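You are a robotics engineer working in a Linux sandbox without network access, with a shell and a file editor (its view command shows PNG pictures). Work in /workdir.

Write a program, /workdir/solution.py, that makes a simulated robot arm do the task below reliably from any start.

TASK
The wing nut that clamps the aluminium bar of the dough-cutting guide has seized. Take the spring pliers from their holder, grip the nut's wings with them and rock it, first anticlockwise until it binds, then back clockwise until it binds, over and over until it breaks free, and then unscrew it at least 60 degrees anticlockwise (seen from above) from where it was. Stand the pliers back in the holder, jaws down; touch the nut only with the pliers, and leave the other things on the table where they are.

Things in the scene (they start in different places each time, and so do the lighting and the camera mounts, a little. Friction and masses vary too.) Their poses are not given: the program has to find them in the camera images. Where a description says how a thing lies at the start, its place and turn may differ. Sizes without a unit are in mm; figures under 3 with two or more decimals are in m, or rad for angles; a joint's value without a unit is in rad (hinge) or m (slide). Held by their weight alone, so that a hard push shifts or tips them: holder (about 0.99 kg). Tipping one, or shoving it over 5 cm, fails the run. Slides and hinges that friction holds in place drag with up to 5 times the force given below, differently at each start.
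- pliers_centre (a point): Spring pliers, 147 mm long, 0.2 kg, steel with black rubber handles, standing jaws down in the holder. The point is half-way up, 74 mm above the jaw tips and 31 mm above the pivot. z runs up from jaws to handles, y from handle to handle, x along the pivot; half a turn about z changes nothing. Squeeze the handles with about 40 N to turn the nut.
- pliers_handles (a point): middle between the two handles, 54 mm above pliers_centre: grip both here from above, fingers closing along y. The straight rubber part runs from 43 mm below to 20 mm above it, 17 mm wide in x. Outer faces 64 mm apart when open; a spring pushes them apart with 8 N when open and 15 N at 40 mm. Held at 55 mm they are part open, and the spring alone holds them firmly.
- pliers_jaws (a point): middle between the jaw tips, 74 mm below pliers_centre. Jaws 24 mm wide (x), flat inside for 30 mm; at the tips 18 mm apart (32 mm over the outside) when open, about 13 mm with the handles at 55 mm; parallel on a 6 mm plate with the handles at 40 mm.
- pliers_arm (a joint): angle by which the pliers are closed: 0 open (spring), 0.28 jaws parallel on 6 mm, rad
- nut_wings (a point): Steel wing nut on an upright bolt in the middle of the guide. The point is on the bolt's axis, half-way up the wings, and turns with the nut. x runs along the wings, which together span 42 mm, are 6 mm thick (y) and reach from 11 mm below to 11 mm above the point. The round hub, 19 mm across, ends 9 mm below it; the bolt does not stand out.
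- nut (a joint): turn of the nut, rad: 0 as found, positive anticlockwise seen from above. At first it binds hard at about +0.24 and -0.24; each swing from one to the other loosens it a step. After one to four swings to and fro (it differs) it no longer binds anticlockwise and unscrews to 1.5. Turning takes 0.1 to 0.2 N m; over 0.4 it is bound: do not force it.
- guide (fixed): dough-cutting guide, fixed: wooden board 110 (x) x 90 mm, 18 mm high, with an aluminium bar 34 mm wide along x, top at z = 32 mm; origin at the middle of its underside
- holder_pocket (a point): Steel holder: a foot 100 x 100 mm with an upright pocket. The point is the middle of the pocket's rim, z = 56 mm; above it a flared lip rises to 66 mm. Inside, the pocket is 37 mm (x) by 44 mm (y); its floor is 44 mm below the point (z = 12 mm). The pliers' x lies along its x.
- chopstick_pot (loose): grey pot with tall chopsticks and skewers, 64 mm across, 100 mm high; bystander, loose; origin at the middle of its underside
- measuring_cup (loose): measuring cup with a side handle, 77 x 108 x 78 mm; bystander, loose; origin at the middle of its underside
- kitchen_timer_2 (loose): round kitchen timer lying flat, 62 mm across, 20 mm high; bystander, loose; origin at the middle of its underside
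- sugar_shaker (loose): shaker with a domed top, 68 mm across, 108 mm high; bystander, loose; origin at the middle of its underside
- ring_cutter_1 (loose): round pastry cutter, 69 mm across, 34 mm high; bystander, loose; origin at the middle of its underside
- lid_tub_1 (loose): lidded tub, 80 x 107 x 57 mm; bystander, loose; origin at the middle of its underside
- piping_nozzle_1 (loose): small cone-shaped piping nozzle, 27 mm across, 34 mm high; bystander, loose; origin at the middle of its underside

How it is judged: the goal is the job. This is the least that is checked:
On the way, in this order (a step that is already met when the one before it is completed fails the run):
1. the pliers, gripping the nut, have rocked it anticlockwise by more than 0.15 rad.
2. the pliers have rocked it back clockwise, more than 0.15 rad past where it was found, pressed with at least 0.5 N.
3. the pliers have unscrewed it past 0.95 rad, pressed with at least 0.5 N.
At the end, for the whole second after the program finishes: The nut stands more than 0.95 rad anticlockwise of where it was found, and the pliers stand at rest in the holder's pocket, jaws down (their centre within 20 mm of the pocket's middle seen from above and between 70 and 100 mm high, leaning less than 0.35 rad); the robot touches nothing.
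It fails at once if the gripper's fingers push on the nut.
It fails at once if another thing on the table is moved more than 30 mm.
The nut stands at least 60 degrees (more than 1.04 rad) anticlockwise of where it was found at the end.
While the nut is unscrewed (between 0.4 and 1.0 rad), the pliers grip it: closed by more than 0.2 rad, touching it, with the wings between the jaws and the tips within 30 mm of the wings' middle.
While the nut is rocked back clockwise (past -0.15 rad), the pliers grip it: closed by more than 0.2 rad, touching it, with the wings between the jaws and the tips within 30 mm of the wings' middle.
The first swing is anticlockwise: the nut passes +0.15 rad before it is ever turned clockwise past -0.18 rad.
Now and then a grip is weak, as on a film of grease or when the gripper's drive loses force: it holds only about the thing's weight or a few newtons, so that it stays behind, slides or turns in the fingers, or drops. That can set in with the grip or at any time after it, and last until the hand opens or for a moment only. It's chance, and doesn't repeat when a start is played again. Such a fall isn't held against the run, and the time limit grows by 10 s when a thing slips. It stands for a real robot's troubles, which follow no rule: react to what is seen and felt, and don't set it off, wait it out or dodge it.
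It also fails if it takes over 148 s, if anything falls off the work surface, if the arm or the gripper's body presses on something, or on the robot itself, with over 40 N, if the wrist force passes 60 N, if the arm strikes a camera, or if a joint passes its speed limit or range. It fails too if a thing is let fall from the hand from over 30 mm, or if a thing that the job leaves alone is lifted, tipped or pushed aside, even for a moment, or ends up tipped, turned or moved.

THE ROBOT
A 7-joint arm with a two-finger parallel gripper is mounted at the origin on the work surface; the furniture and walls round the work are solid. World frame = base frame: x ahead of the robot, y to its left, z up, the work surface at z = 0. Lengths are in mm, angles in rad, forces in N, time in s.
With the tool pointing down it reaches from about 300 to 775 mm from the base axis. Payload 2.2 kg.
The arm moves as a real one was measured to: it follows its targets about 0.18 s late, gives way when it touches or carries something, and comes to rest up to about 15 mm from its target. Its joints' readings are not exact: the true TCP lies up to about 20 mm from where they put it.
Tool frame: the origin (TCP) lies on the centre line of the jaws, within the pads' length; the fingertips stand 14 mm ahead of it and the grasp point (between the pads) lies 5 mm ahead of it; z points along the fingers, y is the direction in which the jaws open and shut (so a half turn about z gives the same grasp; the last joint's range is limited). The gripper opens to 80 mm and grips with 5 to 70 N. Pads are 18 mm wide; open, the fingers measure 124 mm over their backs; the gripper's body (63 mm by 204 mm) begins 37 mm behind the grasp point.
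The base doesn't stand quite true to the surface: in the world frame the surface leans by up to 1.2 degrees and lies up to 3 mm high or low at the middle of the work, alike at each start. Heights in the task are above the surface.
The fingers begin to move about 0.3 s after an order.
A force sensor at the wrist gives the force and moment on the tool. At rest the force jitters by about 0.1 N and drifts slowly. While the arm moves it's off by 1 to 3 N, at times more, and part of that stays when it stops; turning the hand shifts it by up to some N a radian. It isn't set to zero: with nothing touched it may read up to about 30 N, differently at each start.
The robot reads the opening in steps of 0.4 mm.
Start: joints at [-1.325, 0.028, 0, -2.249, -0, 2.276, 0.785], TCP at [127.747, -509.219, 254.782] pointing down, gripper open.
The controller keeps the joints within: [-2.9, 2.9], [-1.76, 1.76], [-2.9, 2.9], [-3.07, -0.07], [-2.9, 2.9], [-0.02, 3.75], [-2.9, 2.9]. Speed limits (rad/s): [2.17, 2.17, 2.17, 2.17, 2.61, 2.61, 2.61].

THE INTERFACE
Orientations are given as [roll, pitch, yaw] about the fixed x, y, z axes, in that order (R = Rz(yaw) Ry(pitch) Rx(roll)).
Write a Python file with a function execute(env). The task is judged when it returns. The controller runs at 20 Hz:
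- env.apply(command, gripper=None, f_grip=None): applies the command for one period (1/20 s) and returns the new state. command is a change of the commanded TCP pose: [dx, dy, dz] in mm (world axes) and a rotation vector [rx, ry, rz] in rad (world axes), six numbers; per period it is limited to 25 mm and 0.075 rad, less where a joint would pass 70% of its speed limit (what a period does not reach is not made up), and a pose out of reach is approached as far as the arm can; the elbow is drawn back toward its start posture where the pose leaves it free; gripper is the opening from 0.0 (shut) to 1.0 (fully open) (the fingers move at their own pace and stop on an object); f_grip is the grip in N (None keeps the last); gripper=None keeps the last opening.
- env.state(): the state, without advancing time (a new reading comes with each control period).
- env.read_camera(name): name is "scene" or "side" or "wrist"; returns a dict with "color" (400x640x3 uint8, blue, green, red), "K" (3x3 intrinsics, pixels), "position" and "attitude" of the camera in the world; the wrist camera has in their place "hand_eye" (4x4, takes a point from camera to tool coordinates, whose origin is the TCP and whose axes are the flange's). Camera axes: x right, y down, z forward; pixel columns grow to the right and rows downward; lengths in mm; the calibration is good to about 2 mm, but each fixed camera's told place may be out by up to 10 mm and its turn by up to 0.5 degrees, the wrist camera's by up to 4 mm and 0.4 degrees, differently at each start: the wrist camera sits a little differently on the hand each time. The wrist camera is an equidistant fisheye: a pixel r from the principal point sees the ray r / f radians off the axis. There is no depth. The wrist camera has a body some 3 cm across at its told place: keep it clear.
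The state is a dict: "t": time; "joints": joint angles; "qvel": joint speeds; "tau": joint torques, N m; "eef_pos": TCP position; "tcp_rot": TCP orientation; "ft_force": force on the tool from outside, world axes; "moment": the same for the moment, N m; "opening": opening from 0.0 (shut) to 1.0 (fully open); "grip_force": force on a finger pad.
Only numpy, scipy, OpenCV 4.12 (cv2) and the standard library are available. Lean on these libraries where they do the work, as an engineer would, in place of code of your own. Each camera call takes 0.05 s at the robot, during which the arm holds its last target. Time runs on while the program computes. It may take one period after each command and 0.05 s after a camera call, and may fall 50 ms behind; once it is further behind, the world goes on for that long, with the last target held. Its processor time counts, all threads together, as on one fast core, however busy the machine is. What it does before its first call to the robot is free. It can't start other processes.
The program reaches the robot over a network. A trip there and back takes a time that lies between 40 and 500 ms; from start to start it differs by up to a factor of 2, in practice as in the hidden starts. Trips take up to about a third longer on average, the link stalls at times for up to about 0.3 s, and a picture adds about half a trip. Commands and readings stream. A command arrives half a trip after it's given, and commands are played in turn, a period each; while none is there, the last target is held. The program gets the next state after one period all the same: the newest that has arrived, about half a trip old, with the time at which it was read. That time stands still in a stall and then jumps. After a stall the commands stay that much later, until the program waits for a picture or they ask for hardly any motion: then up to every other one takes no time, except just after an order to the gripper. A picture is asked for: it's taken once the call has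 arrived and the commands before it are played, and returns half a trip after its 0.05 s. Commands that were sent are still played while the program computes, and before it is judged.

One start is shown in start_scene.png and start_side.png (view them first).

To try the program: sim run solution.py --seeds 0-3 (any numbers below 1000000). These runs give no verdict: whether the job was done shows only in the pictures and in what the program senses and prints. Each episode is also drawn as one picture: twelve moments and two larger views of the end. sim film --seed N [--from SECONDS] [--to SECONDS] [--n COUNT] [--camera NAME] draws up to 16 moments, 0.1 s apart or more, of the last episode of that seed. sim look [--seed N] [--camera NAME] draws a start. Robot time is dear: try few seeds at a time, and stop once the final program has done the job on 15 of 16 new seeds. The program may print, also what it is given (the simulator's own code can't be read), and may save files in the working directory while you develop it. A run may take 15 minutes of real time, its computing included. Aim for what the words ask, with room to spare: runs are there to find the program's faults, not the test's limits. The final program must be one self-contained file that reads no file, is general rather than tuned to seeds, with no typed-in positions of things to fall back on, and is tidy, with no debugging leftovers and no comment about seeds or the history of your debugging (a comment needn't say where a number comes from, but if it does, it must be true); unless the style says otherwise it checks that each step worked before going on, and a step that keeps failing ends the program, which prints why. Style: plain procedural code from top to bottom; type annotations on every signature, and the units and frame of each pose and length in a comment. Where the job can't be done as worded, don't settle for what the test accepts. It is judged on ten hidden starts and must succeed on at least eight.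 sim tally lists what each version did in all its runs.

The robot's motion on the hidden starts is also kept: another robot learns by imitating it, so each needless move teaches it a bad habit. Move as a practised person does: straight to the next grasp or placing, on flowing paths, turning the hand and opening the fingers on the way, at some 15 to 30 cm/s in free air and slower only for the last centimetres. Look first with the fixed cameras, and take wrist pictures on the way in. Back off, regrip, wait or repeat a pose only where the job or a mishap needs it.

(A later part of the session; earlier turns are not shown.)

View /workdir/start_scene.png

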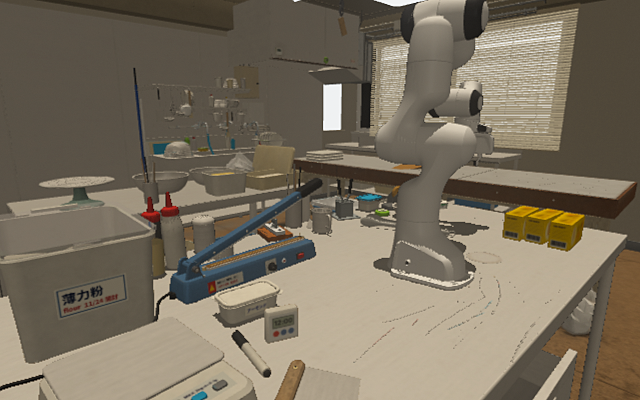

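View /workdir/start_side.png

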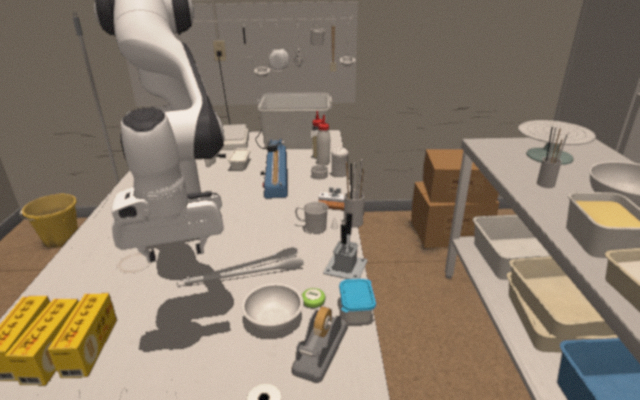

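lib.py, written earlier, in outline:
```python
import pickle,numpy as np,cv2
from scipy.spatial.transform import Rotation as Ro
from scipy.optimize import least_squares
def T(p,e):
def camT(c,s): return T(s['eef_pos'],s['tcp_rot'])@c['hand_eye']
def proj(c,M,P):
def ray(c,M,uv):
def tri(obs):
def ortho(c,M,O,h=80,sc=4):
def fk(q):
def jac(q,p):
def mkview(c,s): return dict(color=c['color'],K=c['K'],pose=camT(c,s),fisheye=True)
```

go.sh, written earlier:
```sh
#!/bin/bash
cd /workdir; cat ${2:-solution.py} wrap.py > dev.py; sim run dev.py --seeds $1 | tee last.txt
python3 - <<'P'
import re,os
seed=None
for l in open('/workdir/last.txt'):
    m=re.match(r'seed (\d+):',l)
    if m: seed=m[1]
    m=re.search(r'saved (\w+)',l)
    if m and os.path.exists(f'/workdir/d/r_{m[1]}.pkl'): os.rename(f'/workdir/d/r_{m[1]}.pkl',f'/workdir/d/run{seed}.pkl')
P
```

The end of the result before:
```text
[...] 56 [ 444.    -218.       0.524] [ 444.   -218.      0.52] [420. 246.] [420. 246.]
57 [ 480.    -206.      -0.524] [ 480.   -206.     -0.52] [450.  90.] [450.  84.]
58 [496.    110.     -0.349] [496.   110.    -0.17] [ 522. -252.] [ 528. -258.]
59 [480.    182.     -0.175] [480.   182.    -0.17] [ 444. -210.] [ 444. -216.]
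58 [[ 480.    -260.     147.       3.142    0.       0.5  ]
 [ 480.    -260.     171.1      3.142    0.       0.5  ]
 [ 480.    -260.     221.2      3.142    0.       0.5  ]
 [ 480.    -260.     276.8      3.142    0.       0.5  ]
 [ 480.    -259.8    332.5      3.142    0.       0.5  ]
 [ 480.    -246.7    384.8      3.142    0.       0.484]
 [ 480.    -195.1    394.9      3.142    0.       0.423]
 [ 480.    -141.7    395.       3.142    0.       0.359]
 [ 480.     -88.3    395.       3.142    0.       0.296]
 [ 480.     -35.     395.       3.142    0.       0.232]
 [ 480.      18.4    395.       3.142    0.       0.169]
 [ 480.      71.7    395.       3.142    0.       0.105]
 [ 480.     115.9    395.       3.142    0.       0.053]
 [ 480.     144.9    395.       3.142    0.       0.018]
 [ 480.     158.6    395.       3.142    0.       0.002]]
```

```bash
cd /workdir; ./go.sh 0-1
cat > tr.py <<'E'
from lib import *
import sys
l,p=pickle.load(open(f'd/run{sys.argv[1]}.pkl','rb'));t0,t1=float(sys.argv[2]),float(sys.argv[3]);k=int(sys.argv[4]) if len(sys.argv)>4 else 3
c=np.cumsum([x[0] for x in l],0)+np.r_[127.8,-509.5,255.6,0,0,-1.325]
for i,(d,g,s) in enumerate(l):
    if t0<s['t']<t1 and i%k==0: print('%.2f'%s['t'],c[i,:3].round(1),'%.3f'%c[i,5],'|',s['eef_pos'].round(1),s['tcp_rot'].round(3),s['ft_force'].round(1),s['moment'].round(2),g and round(g*80),round(s['opening']*80,1),round(s['grip_force'],1))
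E
```

```text
seed 0: ran (90.69 s, 0.48 s of it while the program computed)
  peaks (forces smoothed over 0.04 s; joint_speed as a share of its limit): {'wrist_N': 5.07, 'joint_speed': 0.28}
  printed:
    pliers [ 483.904 -262.101  151.211   -0.034   -0.026   -0.555] rough [ 480.   -258.    140.      0.      0.     -0.52]
    at grasp 8.7 [1.673 1.07  2.52  0.016 0.003 0.009]
    hold [-3.466 -0.996 -3.834  0.043 -0.026 -0.001]
    guide [504.184 186.984  -1.485  -0.003  -0.004   0.324] [450. 180.   0.]
    hold [-3.499 -0.956 -3.835  0.042 -0.028 -0.002]
    guide [501.932 185.393  -1.38   -0.018  -0.047   0.332] tips [ 5.   2.5 80.7] 16.725
    hold [-3.448 -1.311 -6.036  0.054 -0.02  -0.003]
    bite 37.238260869565224 39.46128984530267 [-5.   2.  50.6] 23.85
    swing 0 0.4 28.0083
    swing 1 -0.338 32.5167
    swing 2 0.44 37.5583
    swing 3 -0.338 42.1333
    swing 4 0.46 47.25
    swing 5 -0.334 51.7583
    swing 6 0.46 56.8
    swing 7 -0.222 58.5583
    swing 8 0.5 63.55
    swing 9 -0.336 68.2333
    swing 10 0.44 73.25
    swing 11 -0.338 77.8667
    hold [-3.792 -1.369 -6.388  0.059 -0.01   0.002]
    hold [-3.174 -0.896 -3.524  0.042 -0.021  0.   ]
    end [-1.558  0.164 -0.127  0.002 -0.004 -0.002]
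    saved 78414
seed 1: ran (82.29 s, 0.53 s of it while the program computed)
  peaks (forces smoothed over 0.04 s; joint_speed as a share of its limit): {'wrist_N': 6.22, 'joint_speed': 0.31}
  printed:
    pliers [465.923  86.95  143.963  -0.027  -0.017   0.037] rough [464.  54. 140.   0.   0.   0.]
    at grasp 8.8 [ 1.282  0.733 10.435  0.01   0.013  0.007]
    hold [-4.24   2.687 -6.126 -0.002 -0.038 -0.006]
    guide [ 500.31  -310.826    7.301   -0.014   -0.004   -0.152] [ 468. -300.    0.]
    hold [-4.047  2.702 -6.006 -0.002 -0.042 -0.006]
    guide [ 499.613 -309.02     8.365   -0.044   -0.034   -0.152] tips [ 2.3 -6.1 80.4] 16.0917
    hold [-2.551  2.734 -6.727 -0.004 -0.01  -0.007]
    bite 36.869565217391305 40.01711189746857 [-6.2  0.1 52. ] 23.5167
    swing 0 0.348 27.2667
    swing 1 -0.344 31.925
    swing 2 0.34 36.4667
    swing 3 -0.342 40.9083
    swing 4 0.35 45.6167
    swing 5 -0.342 49.8583
    swing 6 0.35 54.5417
    swing 7 -0.338 58.7167
    swing 8 0.348 63.2667
    swing 9 -0.192 64.6
    swing 10 0.35 68.7083
    swing 11 -0.17 69.9917
    hold [-2.634  2.783 -6.832 -0.001 -0.003 -0.   ]
    hold [-4.235  2.659 -6.104 -0.002 -0.044 -0.005]
    end [-1.569 -2.418 -0.955  0.003 -0.011 -0.004]
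    saved 32070
seed 0 drawn, picture: /workdir/pics/film_5_0.png
seed 1 drawn, picture: /workdir/pics/film_5_1.png
2 run
```

```bash
cd /workdir; python3 tr.py 0 16.5 44 4; echo; python3 tr.py 1 5 10 3;  python3 tr.py 1 22 37 5
```

View /workdir/pics/film_5_0.png

```text
16.88 [505.7 189.8 218.9] 0.325 | [506.8 192.  216. ] [3.107 0.038 0.311] [-0.4  2.8 -9.9] [ 0.15 -0.08 -0.01] None 55.3 9.6
17.08 [501.7 189.1 216.2] 0.333 | [506.8 191.9 216. ] [3.107 0.038 0.311] [-0.3  2.6 -9.7] [ 0.15 -0.08 -0.01] None 55.3 9.6
17.22 [497.6 188.3 213.5] 0.341 | [506.8 191.9 216. ] [3.107 0.038 0.311] [-0.4  2.7 -9.9] [ 0.15 -0.08 -0.01] None 55.3 9.6
17.47 [494.6 187.8 211.6] 0.346 | [506.9 192.  216.1] [3.107 0.038 0.311] [ -0.4   2.3 -10. ] [ 0.13 -0.07 -0.  ] None 55.3 9.6
17.65 [494.2 187.7 211.3] 0.347 | [507.1 192.4 214.8] [3.105 0.031 0.315] [ -0.5   2.7 -10.5] [ 0.14 -0.06  0.  ] None 55.3 9.6
17.86 [494.2 187.7 211.3] 0.347 | [505.9 192.5 210.4] [3.098 0.02  0.326] [ -0.1   3.1 -10.1] [ 0.15 -0.04 -0.  ] None 55.3 9.6
18.07 [493.2 187.2 211.3] 0.346 | [503.4 192.2 205. ] [3.088 0.005 0.341] [-0.3  3.3 -9.8] [ 0.18  0.   -0.01] None 55.3 9.6
18.23 [491.8 186.4 211.3] 0.342 | [501.  191.6 203.2] [ 3.083 -0.003  0.349] [ -0.9   1.8 -10.3] [0.16 0.05 0.  ] None 55.3 9.6
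18.48 [491.3 186.2 211.3] 0.338 | [499.4 191.1 203.6] [ 3.08  -0.007  0.352] [-0.1  2.2 -9.9] [ 0.16  0.04 -0.  ] None 55.3 9.6
18.68 [491.1 186.3 211.3] 0.335 | [499.3 190.8 203.9] [ 3.079 -0.008  0.352] [-0.1  2.5 -9.8] [ 0.17  0.04 -0.  ] None 55.3 9.6
18.88 [490.5 186.2 211.3] 0.332 | [498.6 190.  203.6] [ 3.078 -0.008  0.351] [ -0.2   2.6 -10.1] [ 0.17  0.03 -0.  ] None 55.3 9.6
19.07 [490.2 186.3 211.3] 0.330 | [497.5 189.2 203.5] [ 3.076 -0.008  0.349] [ -0.3   2.1 -10.1] [0.17 0.04 0.  ] None 55.3 9.6
19.25 [490.  186.6 211.3] 0.328 | [496.8 188.9 203.7] [ 3.076 -0.008  0.346] [-0.4  2.8 -9.9] [0.19 0.04 0.  ] None 55.3 9.6
19.48 [490.  186.9 211.3] 0.326 | [496.5 188.8 203.7] [ 3.075 -0.008  0.343] [ -0.4   2.6 -10.2] [ 0.19  0.05 -0.  ] None 55.3 9.6
19.68 [489.9 187.1 211.3] 0.325 | [496.1 188.7 203.6] [ 3.074 -0.008  0.34 ] [-0.2  3.  -9.9] [0.19 0.04 0.  ] None 55.3 9.6
19.88 [489.9 187.4 211.3] 0.325 | [495.7 188.8 203.6] [ 3.073 -0.008  0.338] [ -0.4   2.6 -10. ] [0.19 0.05 0.  ] None 55.3 9.6
20.02 [490.1 187.6 207.4] 0.325 | [495.6 189.  203.7] [ 3.073 -0.008  0.336] [-0.2  2.8 -9.7] [0.2  0.04 0.01] None 55.3 9.6
20.28 [490.4 187.7 201.5] 0.324 | [495.5 189.3 203.7] [ 3.072 -0.008  0.335] [-0.3  2.6 -9.8] [0.2  0.05 0.  ] None 55.3 9.6
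20.45 [490.7 187.8 195.5] 0.324 | [495.4 189.5 203.7] [ 3.072 -0.008  0.334] [-0.2  2.7 -9.9] [0.19 0.05 0.  ] None 55.3 9.6
20.68 [491.  187.9 190.2] 0.324 | [495.3 189.6 203.5] [ 3.071 -0.009  0.334] [  0.3   2.6 -10. ] [0.19 0.03 0.  ] None 55.3 9.6
20.80 [491.1 188.  189.3] 0.324 | [494.8 189.6 202.6] [ 3.072 -0.01   0.333] [-0.3  2.5 -9.7] [0.2  0.04 0.  ] None 55.3 9.6
21.07 [491.1 188.  189.3] 0.324 | [492.5 188.6 198.6] [ 3.072 -0.013  0.332] [-0.2  2.2 -9.7] [0.18 0.07 0.  ] None 55.3 9.6
21.27 [491.1 188.  189.3] 0.324 | [491.4 188.3 194.3] [ 3.073 -0.014  0.332] [ 0.   2.7 -9.6] [0.18 0.06 0.  ] 0.0 55.3 9.6
21.48 [491.1 188.  189.3] 0.324 | [491.4 188.4 188.9] [ 3.074 -0.013  0.331] [ -0.5   2.8 -10.3] [ 0.2   0.07 -0.  ] 0.0 55.3 9.6
21.66 [491.1 188.  189.3] 0.324 | [491.6 188.4 187.5] [ 3.074 -0.013  0.331] [ -0.2   2.8 -10.5] [ 0.19  0.05 -0.  ] 0.0 55.3 9.6
21.82 [491.1 188.  189.3] 0.324 | [491.6 188.5 187.6] [ 3.074 -0.013  0.331] [  0.    2.7 -10.2] [0.19 0.05 0.  ] 0.0 55.3 9.6
22.08 [491.1 188.  189.3] 0.324 | [491.7 188.5 187.6] [ 3.073 -0.014  0.331] [-0.4  3.3 -9.9] [ 0.45  0.16 -0.01] 0.0 47.6 12.2
22.15 [491.1 188.  189.3] 0.324 | [491.5 189.  187.6] [ 3.073 -0.014  0.332] [ -0.4   3.5 -10.3] [ 0.43  0.14 -0.01] 0.0 41.3 14.3
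22.46 [491.1 188.  189.3] 0.324 | [491.6 189.4 187.8] [ 3.073 -0.015  0.333] [-1.   3.2 -7.6] [0.17 0.23 0.01] 0.0 37.2 39.4
22.68 [491.1 188.  189.3] 0.324 | [491.6 189.5 187.8] [ 3.073 -0.015  0.333] [-0.9  3.  -7.6] [0.16 0.23 0.01] None 37.2 39.4
22.88 [491.1 188.  189.3] 0.324 | [491.5 189.5 187.7] [ 3.073 -0.015  0.333] [-0.9  3.2 -7.5] [0.18 0.23 0.01] None 37.2 39.4
24.06 [490.9 188.2 189.3] 0.404 | [491.5 189.6 187.8] [ 3.072 -0.015  0.333] [-1.1  3.  -7.5] [0.22 0.26 0.01] None 37.2 39.5
24.06 [490.6 188.4 189.3] 0.484 | [491.5 189.6 187.8] [ 3.072 -0.015  0.333] [-1.1  3.  -7.5] [0.22 0.26 0.01] None 37.2 39.5
24.47 [490.5 188.6 189.3] 0.546 | [491.5 189.6 187.8] [ 3.072 -0.015  0.333] [-1.1  3.  -7.5] [0.22 0.26 0.  ] None 37.2 39.5
24.64 [490.4 188.6 189.3] 0.554 | [491.5 189.6 187.8] [ 3.072 -0.015  0.333] [-1.1  3.  -7.6] [0.2  0.26 0.  ] None 37.2 39.5
24.82 [490.4 188.6 189.3] 0.562 | [491.5 190.  187.8] [ 3.069 -0.015  0.343] [-1.1  2.5 -9.4] [ 0.12  0.14 -0.19] None 37.2 39.4
25.07 [490.4 188.7 189.3] 0.570 | [491.8 190.  187.8] [ 3.064 -0.012  0.414] [-0.8  2.3 -9. ] [ 0.26  0.3  -0.19] None 37.2 39.6
25.27 [490.4 188.7 189.3] 0.578 | [492.1 190.1 187.9] [ 3.061 -0.01   0.481] [-0.9  0.8 -8.4] [ 0.01  0.23 -0.19] None 37.2 39.5
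25.43 [490.3 188.7 189.3] 0.586 | [492.2 190.1 187.9] [ 3.06  -0.008  0.503] [-0.8  1.4 -8.2] [-0.04  0.21 -0.2 ] None 37.2 39.5
25.66 [490.3 188.7 189.3] 0.594 | [492.3 190.1 187.9] [ 3.06  -0.008  0.517] [-1.   1.2 -8. ] [-0.09  0.2  -0.2 ] None 37.2 39.5
25.85 [490.3 188.7 189.3] 0.602 | [492.3 190.1 187.8] [ 3.06  -0.007  0.525] [-1.   0.8 -7.6] [-0.12  0.22 -0.21] None 37.2 39.5
26.06 [490.2 188.8 189.3] 0.610 | [492.3 190.1 187.9] [ 3.059 -0.007  0.534] [-1.1  0.7 -7.3] [-0.12  0.22 -0.21] None 37.2 39.5
26.26 [490.2 188.8 189.3] 0.618 | [492.4 190.1 187.9] [ 3.059 -0.006  0.542] [-1.1  0.6 -7.7] [-0.12  0.25 -0.2 ] None 37.2 39.5
26.47 [490.2 188.8 189.3] 0.626 | [492.5 190.  187.9] [ 3.059 -0.006  0.55 ] [-0.9  0.6 -7.9] [-0.11  0.23 -0.2 ] None 37.2 39.5
26.67 [490.2 188.8 189.3] 0.634 | [492.6 190.  187.9] [ 3.059 -0.006  0.558] [-1.2  0.9 -7.8] [-0.11  0.27 -0.2 ] None 37.2 39.5
26.83 [490.1 188.8 189.3] 0.642 | [492.6 190.  187.9] [ 3.059 -0.005  0.564] [-1.4  0.5 -7.8] [-0.12  0.26 -0.21] None 37.2 39.5
26.92 [490.1 188.8 189.3] 0.650 | [492.6 190.  187.9] [ 3.059 -0.005  0.568] [-1.2  0.6 -7.8] [-0.13  0.27 -0.21] None 37.2 39.5
27.20 [490.1 188.9 189.3] 0.658 | [492.7 190.  187.9] [ 3.058 -0.005  0.578] [-1.1  0.7 -7.8] [-0.11  0.24 -0.23] None 37.2 39.5
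27.46 [490.1 188.9 189.3] 0.666 | [492.7 190.  187.9] [ 3.058 -0.005  0.587] [-0.9  0.9 -7.5] [-0.11  0.25 -0.29] None 37.2 39.5
27.66 [490.  188.9 189.3] 0.674 | [492.8 190.1 187.9] [ 3.058 -0.005  0.593] [-0.9  1.2 -7.7] [-0.09  0.23 -0.32] None 37.2 39.5
27.82 [490.  188.9 189.3] 0.682 | [492.8 190.1 187.9] [ 3.058 -0.005  0.598] [-1.1  0.9 -7.6] [-0.1   0.25 -0.36] None 37.2 39.5
28.06 [489.9 189.  189.3] 0.703 | [492.9 190.2 187.9] [ 3.058 -0.004  0.606] [-1.2  0.9 -7.3] [-0.09  0.26 -0.42] None 37.2 39.5
28.25 [490.2 188.8 189.3] 0.624 | [492.9 190.2 187.9] [ 3.057 -0.004  0.611] [-1.3  0.9 -7.8] [-0.09  0.24 -0.46] None 37.2 39.6
28.42 [490.5 188.6 189.3] 0.544 | [493.  190.3 187.9] [ 3.057 -0.004  0.617] [-1.3  1.  -7.2] [-0.08  0.24 -0.51] None 37.2 39.6
28.42 [490.7 188.4 189.3] 0.464 | [493.  190.3 187.9] [ 3.057 -0.004  0.617] [-1.3  1.  -7.2] [-0.08  0.24 -0.51] None 37.2 39.6
28.82 [490.9 188.2 189.3] 0.384 | [493.1 190.5 187.9] [ 3.057 -0.004  0.642] [-1.1  1.3 -7.7] [ 0.01  0.22 -0.67] None 37.6 39.6
29.05 [491.1 187.9 189.4] 0.304 | [493.3 190.2 187.9] [ 3.056 -0.005  0.633] [-1.8  2.2 -6.4] [ 0.23  0.51 -0.5 ] None 37.2 39.7
29.23 [491.3 187.7 189.4] 0.225 | [493.3 190.1 187.9] [ 3.056 -0.008  0.595] [-2.2  1.  -5.8] [ 0.13  0.72 -0.01] None 37.2 39.7
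29.46 [491.5 187.4 189.4] 0.145 | [493.2 190.4 187.9] [ 3.056 -0.014  0.528] [-3.1  2.4 -5.1] [0.24 0.95 0.15] None 37.2 39.8
29.64 [491.5 187.2 189.4] 0.101 | [493.1 190.7 187.9] [ 3.056 -0.019  0.461] [-3.1  2.9 -6.3] [0.39 1.05 0.15] None 37.2 39.8
29.87 [491.6 187.2 189.4] 0.093 | [492.8 191.1 187.8] [ 3.058 -0.026  0.376] [-3.5  3.6 -4.5] [0.58 1.11 0.15] None 37.2 39.9
30.03 [491.6 187.2 189.4] 0.085 | [492.5 191.3 187.8] [ 3.06  -0.031  0.311] [-2.9  3.4 -4.4] [0.63 1.03 0.16] None 37.2 39.8
30.15 [491.6 187.1 189.4] 0.077 | [492.4 191.4 187.8] [ 3.063 -0.034  0.265] [-3.3  4.3 -3.8] [0.69 1.   0.16] None 37.2 39.8
30.40 [491.6 187.1 189.4] 0.069 | [492.2 191.3 187.8] [ 3.07  -0.039  0.169] [-2.1  4.7 -4.5] [0.71 0.94 0.24] None 37.2 39.8
30.65 [491.6 187.1 189.4] 0.061 | [491.8 191.4 187.7] [ 3.071 -0.04   0.136] [-3.2  4.8 -4.5] [0.71 0.95 0.16] None 37.2 39.7
30.82 [491.6 187.1 189.4] 0.053 | [491.7 191.5 187.7] [ 3.072 -0.04   0.124] [-2.8  5.  -4.1] [0.74 0.94 0.17] None 37.2 39.7
31.03 [491.6 187.  189.4] 0.045 | [491.7 191.5 187.7] [ 3.073 -0.041  0.114] [-2.9  4.7 -4.4] [0.73 0.93 0.17] None 37.2 39.7
31.27 [491.6 187.  189.4] 0.037 | [491.7 191.6 187.7] [ 3.073 -0.041  0.104] [-2.5  5.1 -4.7] [0.75 0.93 0.16] None 37.2 39.7
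31.45 [491.7 187.  189.4] 0.029 | [491.7 191.5 187.7] [ 3.074 -0.042  0.097] [-2.8  4.9 -4.2] [0.74 0.93 0.18] None 37.2 39.7
31.66 [491.7 186.9 189.4] 0.021 | [491.6 191.5 187.7] [ 3.074 -0.042  0.089] [-2.8  5.1 -4.3] [0.74 0.94 0.22] None 37.2 39.7
31.82 [491.7 186.9 189.4] 0.013 | [491.6 191.5 187.7] [ 3.075 -0.042  0.084] [-2.6  5.1 -4.1] [0.75 0.94 0.25] None 37.2 39.7
32.06 [491.7 186.9 189.4] 0.005 | [491.6 191.5 187.6] [ 3.075 -0.043  0.077] [-2.7  5.3 -4. ] [0.75 0.94 0.3 ] None 37.2 39.7
32.27 [491.7 186.9 189.4] -0.003 | [491.5 191.5 187.7] [ 3.075 -0.043  0.07 ] [-2.7  5.  -4.2] [0.75 0.94 0.34] None 37.2 39.7
32.47 [491.7 186.8 189.4] -0.011 | [491.5 191.5 187.7] [ 3.076 -0.043  0.064] [-2.9  5.3 -4.2] [0.76 0.96 0.39] None 37.2 39.7
32.59 [491.6 187.  189.4] 0.047 | [491.5 191.5 187.7] [ 3.076 -0.043  0.061] [-2.8  4.8 -4.2] [0.75 0.95 0.42] None 37.2 39.7
32.86 [491.5 187.3 189.4] 0.127 | [491.4 191.5 187.6] [ 3.076 -0.043  0.053] [-3.   5.  -4.1] [0.76 0.97 0.49] None 37.2 39.8
33.05 [491.3 187.6 189.4] 0.207 | [491.4 191.4 187.6] [ 3.076 -0.043  0.047] [-2.9  5.2 -3.9] [0.76 0.97 0.54] None 37.2 39.8
33.23 [491.2 187.9 189.4] 0.287 | [491.3 191.5 187.6] [ 3.077 -0.044  0.041] [-2.6  5.1 -4. ] [0.76 0.96 0.57] None 37.2 39.8
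33.42 [491.  188.1 189.3] 0.366 | [491.3 191.5 187.6] [ 3.077 -0.044  0.04 ] [-2.5  5.  -3.9] [0.74 0.95 0.56] None 37.2 39.8
33.65 [490.7 188.3 189.3] 0.446 | [491.2 191.7 187.6] [ 3.075 -0.041  0.076] [-0.9  4.7 -4.9] [0.62 0.59 0.04] None 37.2 39.6
33.87 [490.5 188.6 189.3] 0.526 | [491.2 191.7 187.6] [ 3.073 -0.037  0.138] [-0.9  3.2 -4.4] [ 0.26  0.4  -0.2 ] None 37.2 39.5
34.02 [490.4 188.6 189.3] 0.552 | [491.3 191.6 187.7] [ 3.071 -0.033  0.192] [-1.   2.7 -4.5] [ 0.2   0.26 -0.37] None 37.2 39.5
34.20 [490.4 188.6 189.3] 0.560 | [491.4 191.2 187.6] [ 3.069 -0.028  0.258] [-0.8  2.2 -8.1] [ 0.09  0.29 -0.19] None 37.2 39.5
34.47 [490.4 188.7 189.3] 0.568 | [491.6 190.8 187.6] [ 3.064 -0.021  0.363] [-0.5  1.9 -8.1] [ 0.02  0.19 -0.2 ] None 37.2 39.5
34.66 [490.4 188.7 189.3] 0.576 | [491.7 190.6 187.6] [ 3.06  -0.015  0.439] [-0.7  2.2 -8.1] [ 0.04  0.12 -0.2 ] None 37.2 39.5
34.84 [490.3 188.7 189.3] 0.584 | [491.8 190.4 187.6] [ 3.058 -0.011  0.491] [-0.4  1.6 -9.1] [ 0.05  0.08 -0.2 ] None 37.2 39.5
34.98 [490.3 188.7 189.3] 0.592 | [491.8 190.3 187.7] [ 3.058 -0.01   0.506] [-0.2  1.2 -9.6] [ 0.03  0.05 -0.2 ] None 37.2 39.5
35.21 [490.3 188.7 189.3] 0.600 | [491.9 190.3 187.7] [ 3.057 -0.009  0.52 ] [-0.2  1.3 -9.5] [-0.    0.05 -0.2 ] None 37.2 39.5
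35.45 [490.3 188.8 189.3] 0.608 | [491.9 190.3 187.7] [ 3.057 -0.008  0.53 ] [-0.3  0.8 -9.4] [-0.03  0.05 -0.2 ] None 37.2 39.5
35.65 [490.2 188.8 189.3] 0.616 | [492.  190.3 187.7] [ 3.056 -0.008  0.538] [-0.1  0.8 -9.4] [-0.06  0.05 -0.2 ] None 37.2 39.5
35.87 [490.2 188.8 189.3] 0.624 | [492.  190.3 187.7] [ 3.056 -0.007  0.547] [-0.6  0.9 -9.1] [-0.05  0.09 -0.2 ] None 37.2 39.5
35.97 [490.2 188.8 189.3] 0.632 | [492.  190.3 187.7] [ 3.056 -0.007  0.551] [-0.4  0.7 -8.8] [-0.06  0.07 -0.2 ] None 37.2 39.5
36.26 [490.1 188.8 189.3] 0.640 | [492.1 190.3 187.7] [ 3.056 -0.006  0.562] [-0.3  0.8 -9. ] [-0.09  0.06 -0.21] None 37.2 39.5
36.43 [490.1 188.8 189.3] 0.648 | [492.1 190.3 187.7] [ 3.055 -0.006  0.569] [-0.4  0.7 -9. ] [-0.11  0.07 -0.21] None 37.2 39.5
36.64 [490.1 188.9 189.3] 0.656 | [492.2 190.3 187.7] [ 3.055 -0.006  0.578] [-0.4  0.6 -9. ] [-0.12  0.09 -0.21] None 37.2 39.5
36.84 [490.1 188.9 189.3] 0.664 | [492.2 190.3 187.7] [ 3.055 -0.005  0.585] [-0.3  0.5 -8.5] [-0.14  0.07 -0.25] None 37.2 39.5
37.07 [490.  188.9 189.3] 0.672 | [492.2 190.4 187.7] [ 3.055 -0.005  0.592] [-0.1  0.4 -8.7] [-0.16  0.07 -0.3 ] None 37.2 39.5
37.26 [490.  188.9 189.3] 0.680 | [492.3 190.4 187.7] [ 3.055 -0.005  0.598] [-0.3  0.1 -8.2] [-0.19  0.07 -0.34] None 37.2 39.5
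37.47 [489.9 189.  189.3] 0.723 | [492.3 190.4 187.7] [ 3.055 -0.005  0.605] [-0.1  0.3 -8.6] [-0.15  0.05 -0.38] None 37.2 39.5
37.66 [489.9 189.  189.3] 0.723 | [492.4 190.5 187.7] [ 3.055 -0.005  0.611] [-0.2 -0.1 -8.4] [-0.19  0.02 -0.43] None 37.2 39.5
37.82 [490.1 188.8 189.3] 0.644 | [492.5 190.5 187.7] [ 3.054 -0.005  0.616] [-0.4  0.5 -8.4] [-0.11  0.06 -0.45] None 37.2 39.5
38.02 [490.4 188.7 189.3] 0.564 | [492.5 190.5 187.7] [ 3.054 -0.005  0.622] [-0.6  0.8 -8.3] [-0.1   0.07 -0.5 ] None 37.2 39.5
38.26 [490.6 188.4 189.3] 0.484 | [492.6 190.6 187.6] [ 3.054 -0.004  0.641] [-0.6  0.9 -8.2] [-0.02  0.12 -0.68] None 37.2 39.6
38.42 [490.9 188.2 189.3] 0.404 | [492.8 190.8 187.6] [ 3.054 -0.004  0.671] [-1.   1.4 -7.5] [ 0.15  0.21 -0.83] None 37.6 39.8
38.67 [491.1 188.  189.3] 0.324 | [492.9 190.7 187.6] [ 3.054 -0.006  0.651] [-1.   1.7 -6.9] [ 0.    0.21 -0.59] None 37.2 39.6
38.84 [491.3 187.7 189.4] 0.245 | [493.  190.5 187.7] [ 3.054 -0.009  0.609] [-1.8  1.1 -5. ] [-0.02  0.56 -0.12] None 37.2 39.6
39.07 [491.4 187.5 189.4] 0.165 | [493.  190.4 187.7] [ 3.055 -0.015  0.543] [-3.2  2.7 -4.6] [0.25 0.95 0.17] None 37.2 39.8
39.21 [491.5 187.2 189.4] 0.103 | [493.  190.5 187.7] [ 3.055 -0.02   0.493] [-3.7  2.9 -4.9] [0.38 1.05 0.18] None 37.2 39.8
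39.47 [491.6 187.2 189.4] 0.095 | [492.5 190.9 187.6] [ 3.058 -0.027  0.395] [-3.9  3.8 -4.3] [0.56 1.03 0.17] None 37.2 39.9
39.67 [491.6 187.2 189.4] 0.087 | [492.2 191.2 187.6] [ 3.06  -0.032  0.318] [-3.1  4.2 -4.1] [0.66 0.98 0.17] None 37.2 39.9
39.84 [491.6 187.2 189.4] 0.079 | [492.1 191.2 187.6] [ 3.065 -0.037  0.248] [-2.7  4.8 -4.4] [0.75 0.92 0.18] None 37.2 39.8
40.05 [491.6 187.1 189.4] 0.071 | [491.8 191.3 187.6] [ 3.071 -0.041  0.169] [-2.3  5.7 -4.8] [0.78 0.82 0.18] None 37.2 39.8
40.25 [491.6 187.1 189.4] 0.063 | [491.7 191.3 187.6] [ 3.072 -0.043  0.139] [-2.4  4.9 -4.3] [0.76 0.85 0.26] None 37.2 39.8
40.41 [491.6 187.1 189.4] 0.055 | [491.7 191.3 187.6] [ 3.073 -0.043  0.129] [-2.3  5.3 -4.3] [0.79 0.85 0.28] None 37.2 39.8
40.67 [491.6 187.  189.4] 0.047 | [491.6 191.3 187.5] [ 3.073 -0.043  0.12 ] [-1.9  5.5 -4.2] [0.8  0.84 0.34] None 37.2 39.8
40.86 [491.6 187.  189.4] 0.039 | [491.2 191.3 187.4] [ 3.074 -0.042  0.109] [-3.1  5.6 -4.5] [0.81 0.91 0.17] None 37.2 39.7
41.05 [491.7 187.  189.4] 0.031 | [491.2 191.4 187.5] [ 3.074 -0.043  0.099] [-3.   5.3 -4.4] [0.82 0.91 0.18] None 37.2 39.7
41.22 [491.7 187.  189.4] 0.023 | [491.2 191.4 187.4] [ 3.075 -0.043  0.093] [-2.7  5.4 -4.5] [0.82 0.91 0.2 ] None 37.2 39.7
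41.47 [491.7 186.9 189.4] 0.015 | [491.1 191.4 187.4] [ 3.075 -0.043  0.084] [-2.4  5.5 -4.6] [0.83 0.91 0.24] None 37.2 39.7
41.59 [491.7 186.9 189.4] 0.007 | [491.1 191.4 187.5] [ 3.076 -0.043  0.08 ] [-2.7  5.5 -4.6] [0.84 0.91 0.27] None 37.2 39.7
41.84 [491.7 186.9 189.4] -0.001 | [491.1 191.4 187.5] [ 3.076 -0.044  0.072] [-2.9  5.4 -4.6] [0.84 0.92 0.33] None 37.2 39.7
42.05 [491.7 186.8 189.4] -0.009 | [491.1 191.3 187.5] [ 3.076 -0.044  0.066] [-2.5  5.4 -4.7] [0.83 0.92 0.37] None 37.2 39.8
42.23 [491.7 187.  189.4] 0.027 | [491.  191.3 187.4] [ 3.076 -0.044  0.061] [-2.4  5.5 -4.4] [0.83 0.92 0.42] None 37.2 39.8
42.37 [491.5 187.3 189.4] 0.107 | [491.  191.3 187.4] [ 3.077 -0.044  0.057] [-2.6  5.2 -4.5] [0.83 0.92 0.46] None 37.2 39.8
42.65 [491.4 187.5 189.4] 0.187 | [490.9 191.3 187.4] [ 3.077 -0.044  0.048] [-2.4  5.1 -4.4] [0.84 0.93 0.52] None 37.2 39.8
42.83 [491.2 187.8 189.4] 0.267 | [490.9 191.3 187.4] [ 3.077 -0.045  0.043] [-2.1  5.6 -4.4] [0.84 0.92 0.56] None 37.2 39.8
43.00 [491.  188.1 189.3] 0.346 | [490.9 191.3 187.4] [ 3.078 -0.045  0.039] [-2.5  5.3 -4.3] [0.84 0.94 0.58] None 37.2 39.8
43.23 [490.8 188.3 189.3] 0.426 | [490.8 191.6 187.4] [ 3.077 -0.043  0.061] [-1.7  4.8 -4.3] [0.65 0.66 0.19] None 37.2 39.7
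43.47 [490.6 188.5 189.3] 0.506 | [490.7 191.6 187.4] [ 3.074 -0.039  0.121] [-0.9  3.6 -5.3] [ 0.36  0.4  -0.19] None 37.2 39.6
43.64 [490.4 188.6 189.3] 0.550 | [490.7 191.6 187.4] [ 3.072 -0.035  0.178] [-0.   2.2 -6.2] [ 0.04  0.15 -0.2 ] None 37.2 39.4
43.87 [490.4 188.6 189.3] 0.558 | [491.  191.1 187.4] [ 3.069 -0.029  0.265] [-0.5  2.  -7.2] [ 0.09  0.12 -0.19] None 37.2 39.5

5.14 [433.4   2.8 282.3] -0.120 | [ 354.3 -140.   270.6] [ 3.129  0.005 -0.438] [ 1.9 -3.8 -1.5] [ 0.04 -0.01 -0.01] 80 80.0 0.0
5.30 [447.1  25.7 283.5] -0.066 | [ 367.8 -107.7  272. ] [ 3.125  0.001 -0.36 ] [ 0.7 -3.8 -1.6] [ 0.05  0.01 -0.03] 80 80.0 0.0
5.45 [456.8  41.9 284.4] -0.028 | [381.5 -79.3 276.8] [ 3.12 -0.01 -0.29] [ 1.7 -3.2 -2.5] [ 0.04  0.03 -0.04] 80 80.0 0.0
5.58 [462.3  51.3 284.8] -0.006 | [395.2 -53.1 280.2] [ 3.119 -0.015 -0.229] [ 2.7 -2.7 -1.9] [ 0.05  0.04 -0.04] 80 80.0 0.0
5.72 [464.  54. 285.] -0.000 | [412.7 -20.4 282.7] [ 3.126 -0.017 -0.158] [ 1.1 -1.9 -2.6] [ 0.08  0.02 -0.02] None 80.0 0.0
5.87 [464.  54. 285.] -0.000 | [428.    7.5 284. ] [ 3.139 -0.016 -0.101] [ 1.6 -2.2 -1.9] [ 0.1   0.02 -0.03] None 80.0 0.0
6.87 [464.   54.8 284. ] 0.001 | [459.8  54.1 283.5] [-3.132 -0.009  0.008] [ 1.6 -2.1 -1.9] [ 0.01  0.03 -0.03] None 80.0 0.0
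7.01 [464.   63.6 273.9] 0.010 | [459.8  54.3 283.6] [-3.132 -0.009  0.008] [ 1.6 -2.3 -1.8] [ 0.02  0.02 -0.03] None 80.0 0.0
7.17 [464.1  80.  254.4] 0.027 | [459.8  54.3 283.6] [-3.132 -0.009  0.008] [ 1.6 -2.3 -1.8] [ 0.01  0.03 -0.03] None 80.0 0.0
7.33 [464.3  88.8 231.9] 0.036 | [459.8  54.3 283.6] [-3.132 -0.009  0.008] [ 1.6 -2.4 -1.8] [ 0.02  0.03 -0.03] None 80.0 0.0
7.47 [464.7  88.7 210.4] 0.037 | [459.6  54.9 283.1] [-3.133 -0.008  0.009] [ 1.2 -2.9 -1.1] [-0.03  0.02 -0.04] None 80.0 0.0
7.60 [465.   88.2 192.1] 0.037 | [459.1  58.5 280.3] [-3.136 -0.003  0.014] [ 0.9 -3.1 -1.9] [-0.04  0.06 -0.04] None 80.0 0.0
7.74 [465.3  87.8 177. ] 0.037 | [461.4  68.7 272.2] [ 3.139 -0.006  0.025] [ 0.8 -3.9  0.7] [-0.    0.03 -0.04] None 80.0 0.0
7.91 [465.5  87.5 165.2] 0.037 | [464.1  84.2 251.4] [ 3.128 -0.01   0.04 ] [ 0.6 -2.2 -0.6] [ 0.11  0.03 -0.03] None 80.0 0.0
8.06 [465.7  87.3 156.5] 0.037 | [464.4  90.6 227.3] [ 3.124 -0.009  0.046] [ 0.2  0.1 -2.1] [ 0.12  0.04 -0.03] None 80.0 0.0
8.20 [465.8  87.1 151.2] 0.037 | [465.   90.  206.6] [ 3.124 -0.007  0.046] [ 1.1 -1.  -2.9] [ 0.07  0.03 -0.02] None 80.0 0.0
8.38 [465.8  87.1 148.9] 0.037 | [466.   88.  186.2] [ 3.125 -0.006  0.044] [ 1.2 -2.6 -0.7] [ 0.04  0.02 -0.03] None 80.0 0.0
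8.51 [465.8  87.1 148.9] 0.037 | [466.5  87.6 174.5] [ 3.125 -0.005  0.044] [ 1.3 -2.5 -2.3] [ 0.06  0.02 -0.04] None 80.0 0.0
8.67 [465.8  87.1 148.9] 0.037 | [466.9  87.8 164.3] [ 3.125 -0.005  0.044] [ 0.7 -2.3 -2.3] [ 0.07  0.02 -0.04] None 80.0 0.0
8.82 [465.8  87.1 148.9] 0.037 | [467.2  87.8 157.3] [ 3.125 -0.005  0.044] [ 1.2 -2.9 -1.9] [ 0.06  0.02 -0.03] 55 80.0 0.0
8.97 [465.8  87.1 148.9] 0.037 | [467.5  87.8 152.9] [ 3.125 -0.005  0.043] [ 0.9 -2.6 -2.4] [ 0.07  0.03 -0.04] 55 80.0 0.0
9.10 [465.8  87.1 148.9] 0.037 | [467.5  87.8 151.3] [ 3.125 -0.004  0.043] [ 1.3 -2.7 -2.1] [ 0.07  0.03 -0.03] 55 80.0 0.0
9.23 [465.8  87.1 148.9] 0.037 | [467.6  87.8 151.2] [ 3.124 -0.005  0.044] [ 1.4 -2.6 -1.6] [ 0.06  0.02 -0.03] 55 80.0 0.0
9.43 [465.8  87.1 148.9] 0.037 | [467.6  87.8 151. ] [ 3.123 -0.005  0.044] [ 1.2 -2.4 -1.8] [ 0.06  0.02 -0.03] 55 80.0 0.0
9.57 [465.8  87.1 148.9] 0.037 | [467.6  87.7 150.9] [ 3.122 -0.005  0.044] [ 1.3 -2.3 -1.5] [ 0.07  0.02 -0.03] 55 80.0 0.0
9.65 [465.8  87.1 148.9] 0.037 | [467.7  87.6 150.9] [ 3.121 -0.005  0.044] [ 1.3 -2.5 -1.6] [ 0.07  0.02 -0.03] 55 77.4 0.0
9.87 [465.8  87.1 148.9] 0.037 | [469.   87.7 152.5] [ 3.12  -0.012  0.045] [ 1.1 -2.7  2.9] [-0.01  0.12 -0.04] 55 57.9 10.0
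22.12 [ 490.4 -306.   200.7] -0.142 | [ 492.5 -304.6  199.9] [ 3.119 -0.007 -0.157] [ 0.5 -2.9 -1.6] [-0.29  0.34  0.1 ] 0.0 36.9 40.0
22.32 [ 490.4 -306.   200.7] -0.142 | [ 492.5 -304.6  199.8] [ 3.118 -0.007 -0.156] [ 0.4 -2.8 -1.5] [-0.25  0.34  0.08] 0.0 36.9 40.0
22.62 [ 490.4 -306.   200.7] -0.142 | [ 492.5 -304.6  199.8] [ 3.119 -0.006 -0.156] [ 0.3 -2.9 -1.2] [-0.25  0.34  0.08] None 36.9 40.0
23.62 [ 490.5 -305.9  200.7] -0.102 | [ 492.5 -304.6  199.8] [ 3.119 -0.007 -0.155] [ 0.5 -2.7 -0.7] [-0.25  0.33  0.07] None 36.9 40.0
23.87 [ 490.8 -305.4  200.7] -0.002 | [ 492.5 -304.6  199.8] [ 3.119 -0.007 -0.155] [ 0.4 -2.7 -0.7] [-0.25  0.33  0.07] None 36.9 40.0
24.12 [ 491.  -305.1  200.7] 0.080 | [ 492.6 -304.5  199.8] [ 3.118 -0.006 -0.15 ] [ 0.2 -2.2  0.1] [ 0.02  0.35 -0.05] None 36.9 40.0
24.35 [ 491.  -305.   200.7] 0.090 | [ 492.9 -304.3  199.9] [ 3.113 -0.004 -0.098] [ 0.2 -3.9 -1.2] [-0.28  0.35 -0.22] None 36.9 40.0
24.61 [ 491.1 -305.   200.7] 0.100 | [ 492.9 -304.5  199.9] [ 3.11   0.    -0.006] [ 0.6 -2.9 -2.9] [-0.35  0.29 -0.36] None 36.9 40.1
24.84 [ 491.1 -304.9  200.7] 0.110 | [ 492.9 -304.7  199.9] [3.108 0.002 0.037] [ 0.3 -3.4 -3.8] [-0.41  0.23 -0.21] None 36.9 40.0
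25.11 [ 491.1 -304.9  200.7] 0.120 | [ 492.9 -304.8  200. ] [3.108 0.002 0.053] [ 0.9 -3.3 -3.5] [-0.41  0.24 -0.2 ] None 36.9 40.0
25.33 [ 491.1 -304.8  200.7] 0.130 | [ 493.  -304.8  200. ] [3.107 0.002 0.063] [ 0.6 -3.1 -3.5] [-0.41  0.24 -0.21] None 36.9 40.0
25.62 [ 491.1 -304.8  200.7] 0.140 | [ 493.  -304.9  199.9] [3.107 0.003 0.074] [ 0.7 -3.2 -3.8] [-0.4   0.24 -0.21] None 36.9 40.0
25.87 [ 491.2 -304.7  200.7] 0.150 | [ 493.  -304.9  200. ] [3.107 0.003 0.084] [ 0.6 -2.9 -3.7] [-0.39  0.25 -0.2 ] None 36.9 40.0
26.08 [ 491.2 -304.7  200.7] 0.160 | [ 493. -305.  200.] [3.106 0.003 0.092] [ 0.9 -3.5 -3.6] [-0.39  0.25 -0.21] None 36.9 40.0
26.37 [ 491.2 -304.6  200.7] 0.169 | [ 493. -305.  200.] [3.106 0.004 0.103] [ 0.5 -3.2 -3.8] [-0.39  0.25 -0.23] None 36.9 40.0
26.59 [ 491.2 -304.6  200.7] 0.179 | [ 493.  -305.   199.9] [3.106 0.004 0.111] [ 0.3 -3.2 -3.9] [-0.38  0.26 -0.29] None 36.9 40.0
26.80 [ 491.2 -304.5  200.7] 0.189 | [ 493.  -305.1  200. ] [3.106 0.004 0.117] [ 0.2 -3.6 -3.3] [-0.38  0.27 -0.33] None 36.9 40.0
27.12 [ 491.3 -304.5  200.7] 0.199 | [ 493.  -305.1  199.9] [3.106 0.004 0.127] [ 0.3 -3.3 -3.2] [-0.37  0.29 -0.42] None 36.9 40.1
27.35 [ 491.2 -304.6  200.7] 0.165 | [ 493.1 -305.1  200. ] [3.106 0.004 0.133] [ 0.2 -3.3 -3.3] [-0.36  0.3  -0.46] None 36.9 40.1
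27.62 [ 491.  -305.1  200.7] 0.066 | [ 493.1 -305.1  199.9] [3.106 0.005 0.141] [ 0.2 -3.  -3.2] [-0.34  0.3  -0.52] None 36.9 40.1
27.85 [ 490.7 -305.6  200.7] -0.034 | [ 493.1 -305.1  200. ] [3.106 0.005 0.147] [ 0.1 -2.7 -3. ] [-0.34  0.32 -0.58] None 36.9 40.1
28.09 [ 490.4 -306.   200.7] -0.134 | [ 493.  -305.2  199.9] [3.106 0.004 0.138] [ 0.7 -2.6 -2.6] [-0.26  0.31 -0.38] None 36.9 40.1
28.35 [ 490.  -306.4  200.7] -0.234 | [ 493.  -305.2  199.9] [3.105 0.002 0.078] [ 0.8 -2.2 -2.2] [0.09 0.35 0.14] None 36.9 40.0
28.62 [ 489.7 -306.7  200.7] -0.333 | [ 493.2 -304.9  199.9] [ 3.105 -0.001 -0.014] [-0.5 -0.1 -0.8] [0.76 0.46 0.15] None 36.9 40.0
28.84 [ 489.5 -306.8  200.7] -0.361 | [ 493.4 -304.5  199.9] [ 3.107 -0.005 -0.1  ] [-0.1  0.3  0. ] [0.82 0.48 0.15] None 36.9 40.0
29.11 [ 489.5 -306.9  200.7] -0.371 | [ 493.5 -304.3  199.9] [ 3.112 -0.01  -0.206] [ 0.5  0.5 -0.7] [0.93 0.45 0.15] None 36.9 40.0
29.37 [ 489.5 -306.9  200.7] -0.381 | [ 493.5 -304.1  199.8] [ 3.117 -0.013 -0.299] [-0.   0.8  0.5] [0.94 0.45 0.14] None 36.9 40.0
29.59 [ 489.4 -306.9  200.7] -0.391 | [ 493.5 -304.   199.8] [ 3.118 -0.014 -0.325] [0.8 0.4 0.2] [0.97 0.39 0.21] None 36.9 40.0
29.78 [ 489.4 -307.   200.7] -0.401 | [ 493.5 -304.   199.9] [ 3.118 -0.014 -0.334] [0.1 0.4 0.1] [1.   0.38 0.24] None 36.9 40.0
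30.12 [ 489.3 -307.   200.7] -0.411 | [ 493.5 -304.   199.8] [ 3.118 -0.014 -0.346] [0.1 0.4 0.2] [1.04 0.33 0.3 ] None 36.9 40.0
30.36 [ 489.3 -307.   200.7] -0.421 | [ 493.6 -303.9  199.9] [ 3.119 -0.014 -0.359] [ 0.9  0.8 -0.7] [1.02 0.27 0.14] None 36.9 40.0
30.61 [ 489.2 -307.   200.7] -0.431 | [ 493.6 -303.9  199.9] [ 3.12  -0.015 -0.371] [ 1.   1.1 -0.5] [1.06 0.26 0.16] None 36.9 40.0
30.81 [ 489.2 -307.1  200.7] -0.441 | [ 493.6 -303.9  199.8] [ 3.12  -0.015 -0.379] [ 0.8  0.7 -0.4] [1.08 0.25 0.15] None 36.9 40.0
31.10 [ 489.2 -307.1  200.7] -0.451 | [ 493.6 -303.8  199.8] [ 3.12  -0.015 -0.39 ] [ 1.2  0.7 -0.9] [1.1  0.23 0.19] None 36.9 40.0
31.35 [ 489.1 -307.1  200.7] -0.461 | [ 493.6 -303.8  199.8] [ 3.121 -0.015 -0.398] [ 0.8  0.5 -0.5] [1.12 0.23 0.24] None 36.9 40.0
31.62 [ 489.1 -307.2  200.7] -0.471 | [ 493.6 -303.8  199.8] [ 3.121 -0.015 -0.406] [ 0.7  0.5 -0.6] [1.12 0.2  0.3 ] None 36.9 40.0
31.87 [ 489.  -307.2  200.7] -0.481 | [ 493.6 -303.8  199.8] [ 3.121 -0.016 -0.414] [ 0.5  0.6 -0.4] [1.12 0.2  0.36] None 36.9 40.0
32.09 [ 489.3 -307.   200.7] -0.425 | [ 493.6 -303.8  199.8] [ 3.121 -0.016 -0.421] [ 0.6  0.7 -0.8] [1.1  0.21 0.41] None 36.9 40.0
32.38 [ 489.7 -306.7  200.7] -0.325 | [ 493.7 -303.8  199.9] [ 3.121 -0.016 -0.429] [ 0.7  0.7 -0.7] [1.09 0.22 0.49] None 37.2 40.0
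32.56 [ 490.1 -306.4  200.7] -0.226 | [ 493.6 -303.8  199.8] [ 3.121 -0.016 -0.435] [ 0.5  0.4 -0.7] [1.07 0.22 0.52] None 37.2 40.0
32.84 [ 490.4 -306.   200.7] -0.126 | [ 493.9 -303.4  199.9] [ 3.121 -0.016 -0.416] [-0.3 -1.2 -0.2] [0.5  0.54 0.17] None 36.9 40.0
33.09 [ 490.7 -305.5  200.7] -0.026 | [ 493.8 -303.5  199.8] [ 3.122 -0.015 -0.353] [-1.  -2.4 -1.1] [ 0.23  0.63 -0.21] None 36.9 40.0
33.38 [ 491.  -305.1  200.7] 0.074 | [ 493.5 -304.   199.8] [ 3.121 -0.013 -0.253] [ 0.4 -3.1 -3.3] [-0.11  0.39 -0.23] None 36.9 40.0
33.62 [ 491.  -305.   200.7] 0.084 | [ 493.4 -304.2  199.8] [ 3.115 -0.009 -0.156] [ 0.6 -2.6 -2.7] [-0.17  0.35 -0.22] None 36.9 40.0
33.86 [ 491.  -305.   200.7] 0.094 | [ 493.3 -304.2  199.8] [ 3.111 -0.004 -0.059] [ 1.2 -3.  -4. ] [-0.37  0.24 -0.22] None 36.9 40.0
34.12 [ 491.1 -304.9  200.7] 0.104 | [ 493.  -304.7  199.7] [ 3.108 -0.     0.02 ] [ 0.4 -3.1 -3.1] [-0.31  0.22 -0.2 ] None 36.9 40.0
34.33 [ 491.1 -304.9  200.7] 0.114 | [ 493.  -304.7  199.7] [3.108 0.001 0.042] [ 0.5 -4.  -3.6] [-0.48  0.18 -0.21] None 36.9 40.0
34.62 [ 491.1 -304.8  200.7] 0.124 | [ 493.  -304.7  199.7] [3.107 0.001 0.057] [ 0.6 -3.8 -3.8] [-0.53  0.16 -0.21] None 36.9 40.0
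34.82 [ 491.1 -304.8  200.7] 0.134 | [ 493.  -304.7  199.7] [3.107 0.001 0.065] [ 0.7 -4.  -4.3] [-0.55  0.18 -0.21] None 36.9 40.0
35.03 [ 491.2 -304.7  200.7] 0.144 | [ 493.1 -304.8  199.7] [3.107 0.001 0.074] [ 0.6 -4.2 -4.3] [-0.57  0.19 -0.21] None 36.9 40.0
35.35 [ 491.2 -304.7  200.7] 0.154 | [ 493.1 -304.8  199.7] [3.107 0.002 0.086] [ 0.5 -4.  -4.2] [-0.59  0.21 -0.24] None 36.9 40.0
35.62 [ 491.2 -304.7  200.7] 0.164 | [ 493.1 -304.8  199.7] [3.106 0.002 0.096] [ 0.3 -4.1 -4.2] [-0.61  0.23 -0.27] None 36.9 40.0
35.85 [ 491.2 -304.6  200.7] 0.173 | [ 493.1 -304.9  199.7] [3.106 0.002 0.104] [ 0.3 -3.6 -4.1] [-0.61  0.24 -0.3 ] None 36.9 40.1
36.08 [ 491.2 -304.6  200.7] 0.183 | [ 493.2 -304.9  199.7] [3.106 0.002 0.111] [ 0.2 -4.  -3.9] [-0.62  0.25 -0.34] None 36.9 40.1
36.30 [ 491.3 -304.5  200.7] 0.193 | [ 493.2 -304.9  199.7] [3.106 0.002 0.118] [ 0.  -3.8 -3.9] [-0.63  0.26 -0.4 ] None 36.9 40.1
36.58 [ 491.1 -304.8  200.7] 0.138 | [ 493.2 -304.9  199.7] [3.106 0.002 0.127] [ 0.4 -4.1 -4.2] [-0.61  0.24 -0.41] None 36.9 40.1
36.87 [ 490.9 -305.2  200.7] 0.038 | [ 493.3 -304.9  199.7] [3.106 0.002 0.138] [ 0.5 -4.1 -3.9] [-0.6   0.26 -0.47] None 36.9 40.1
```

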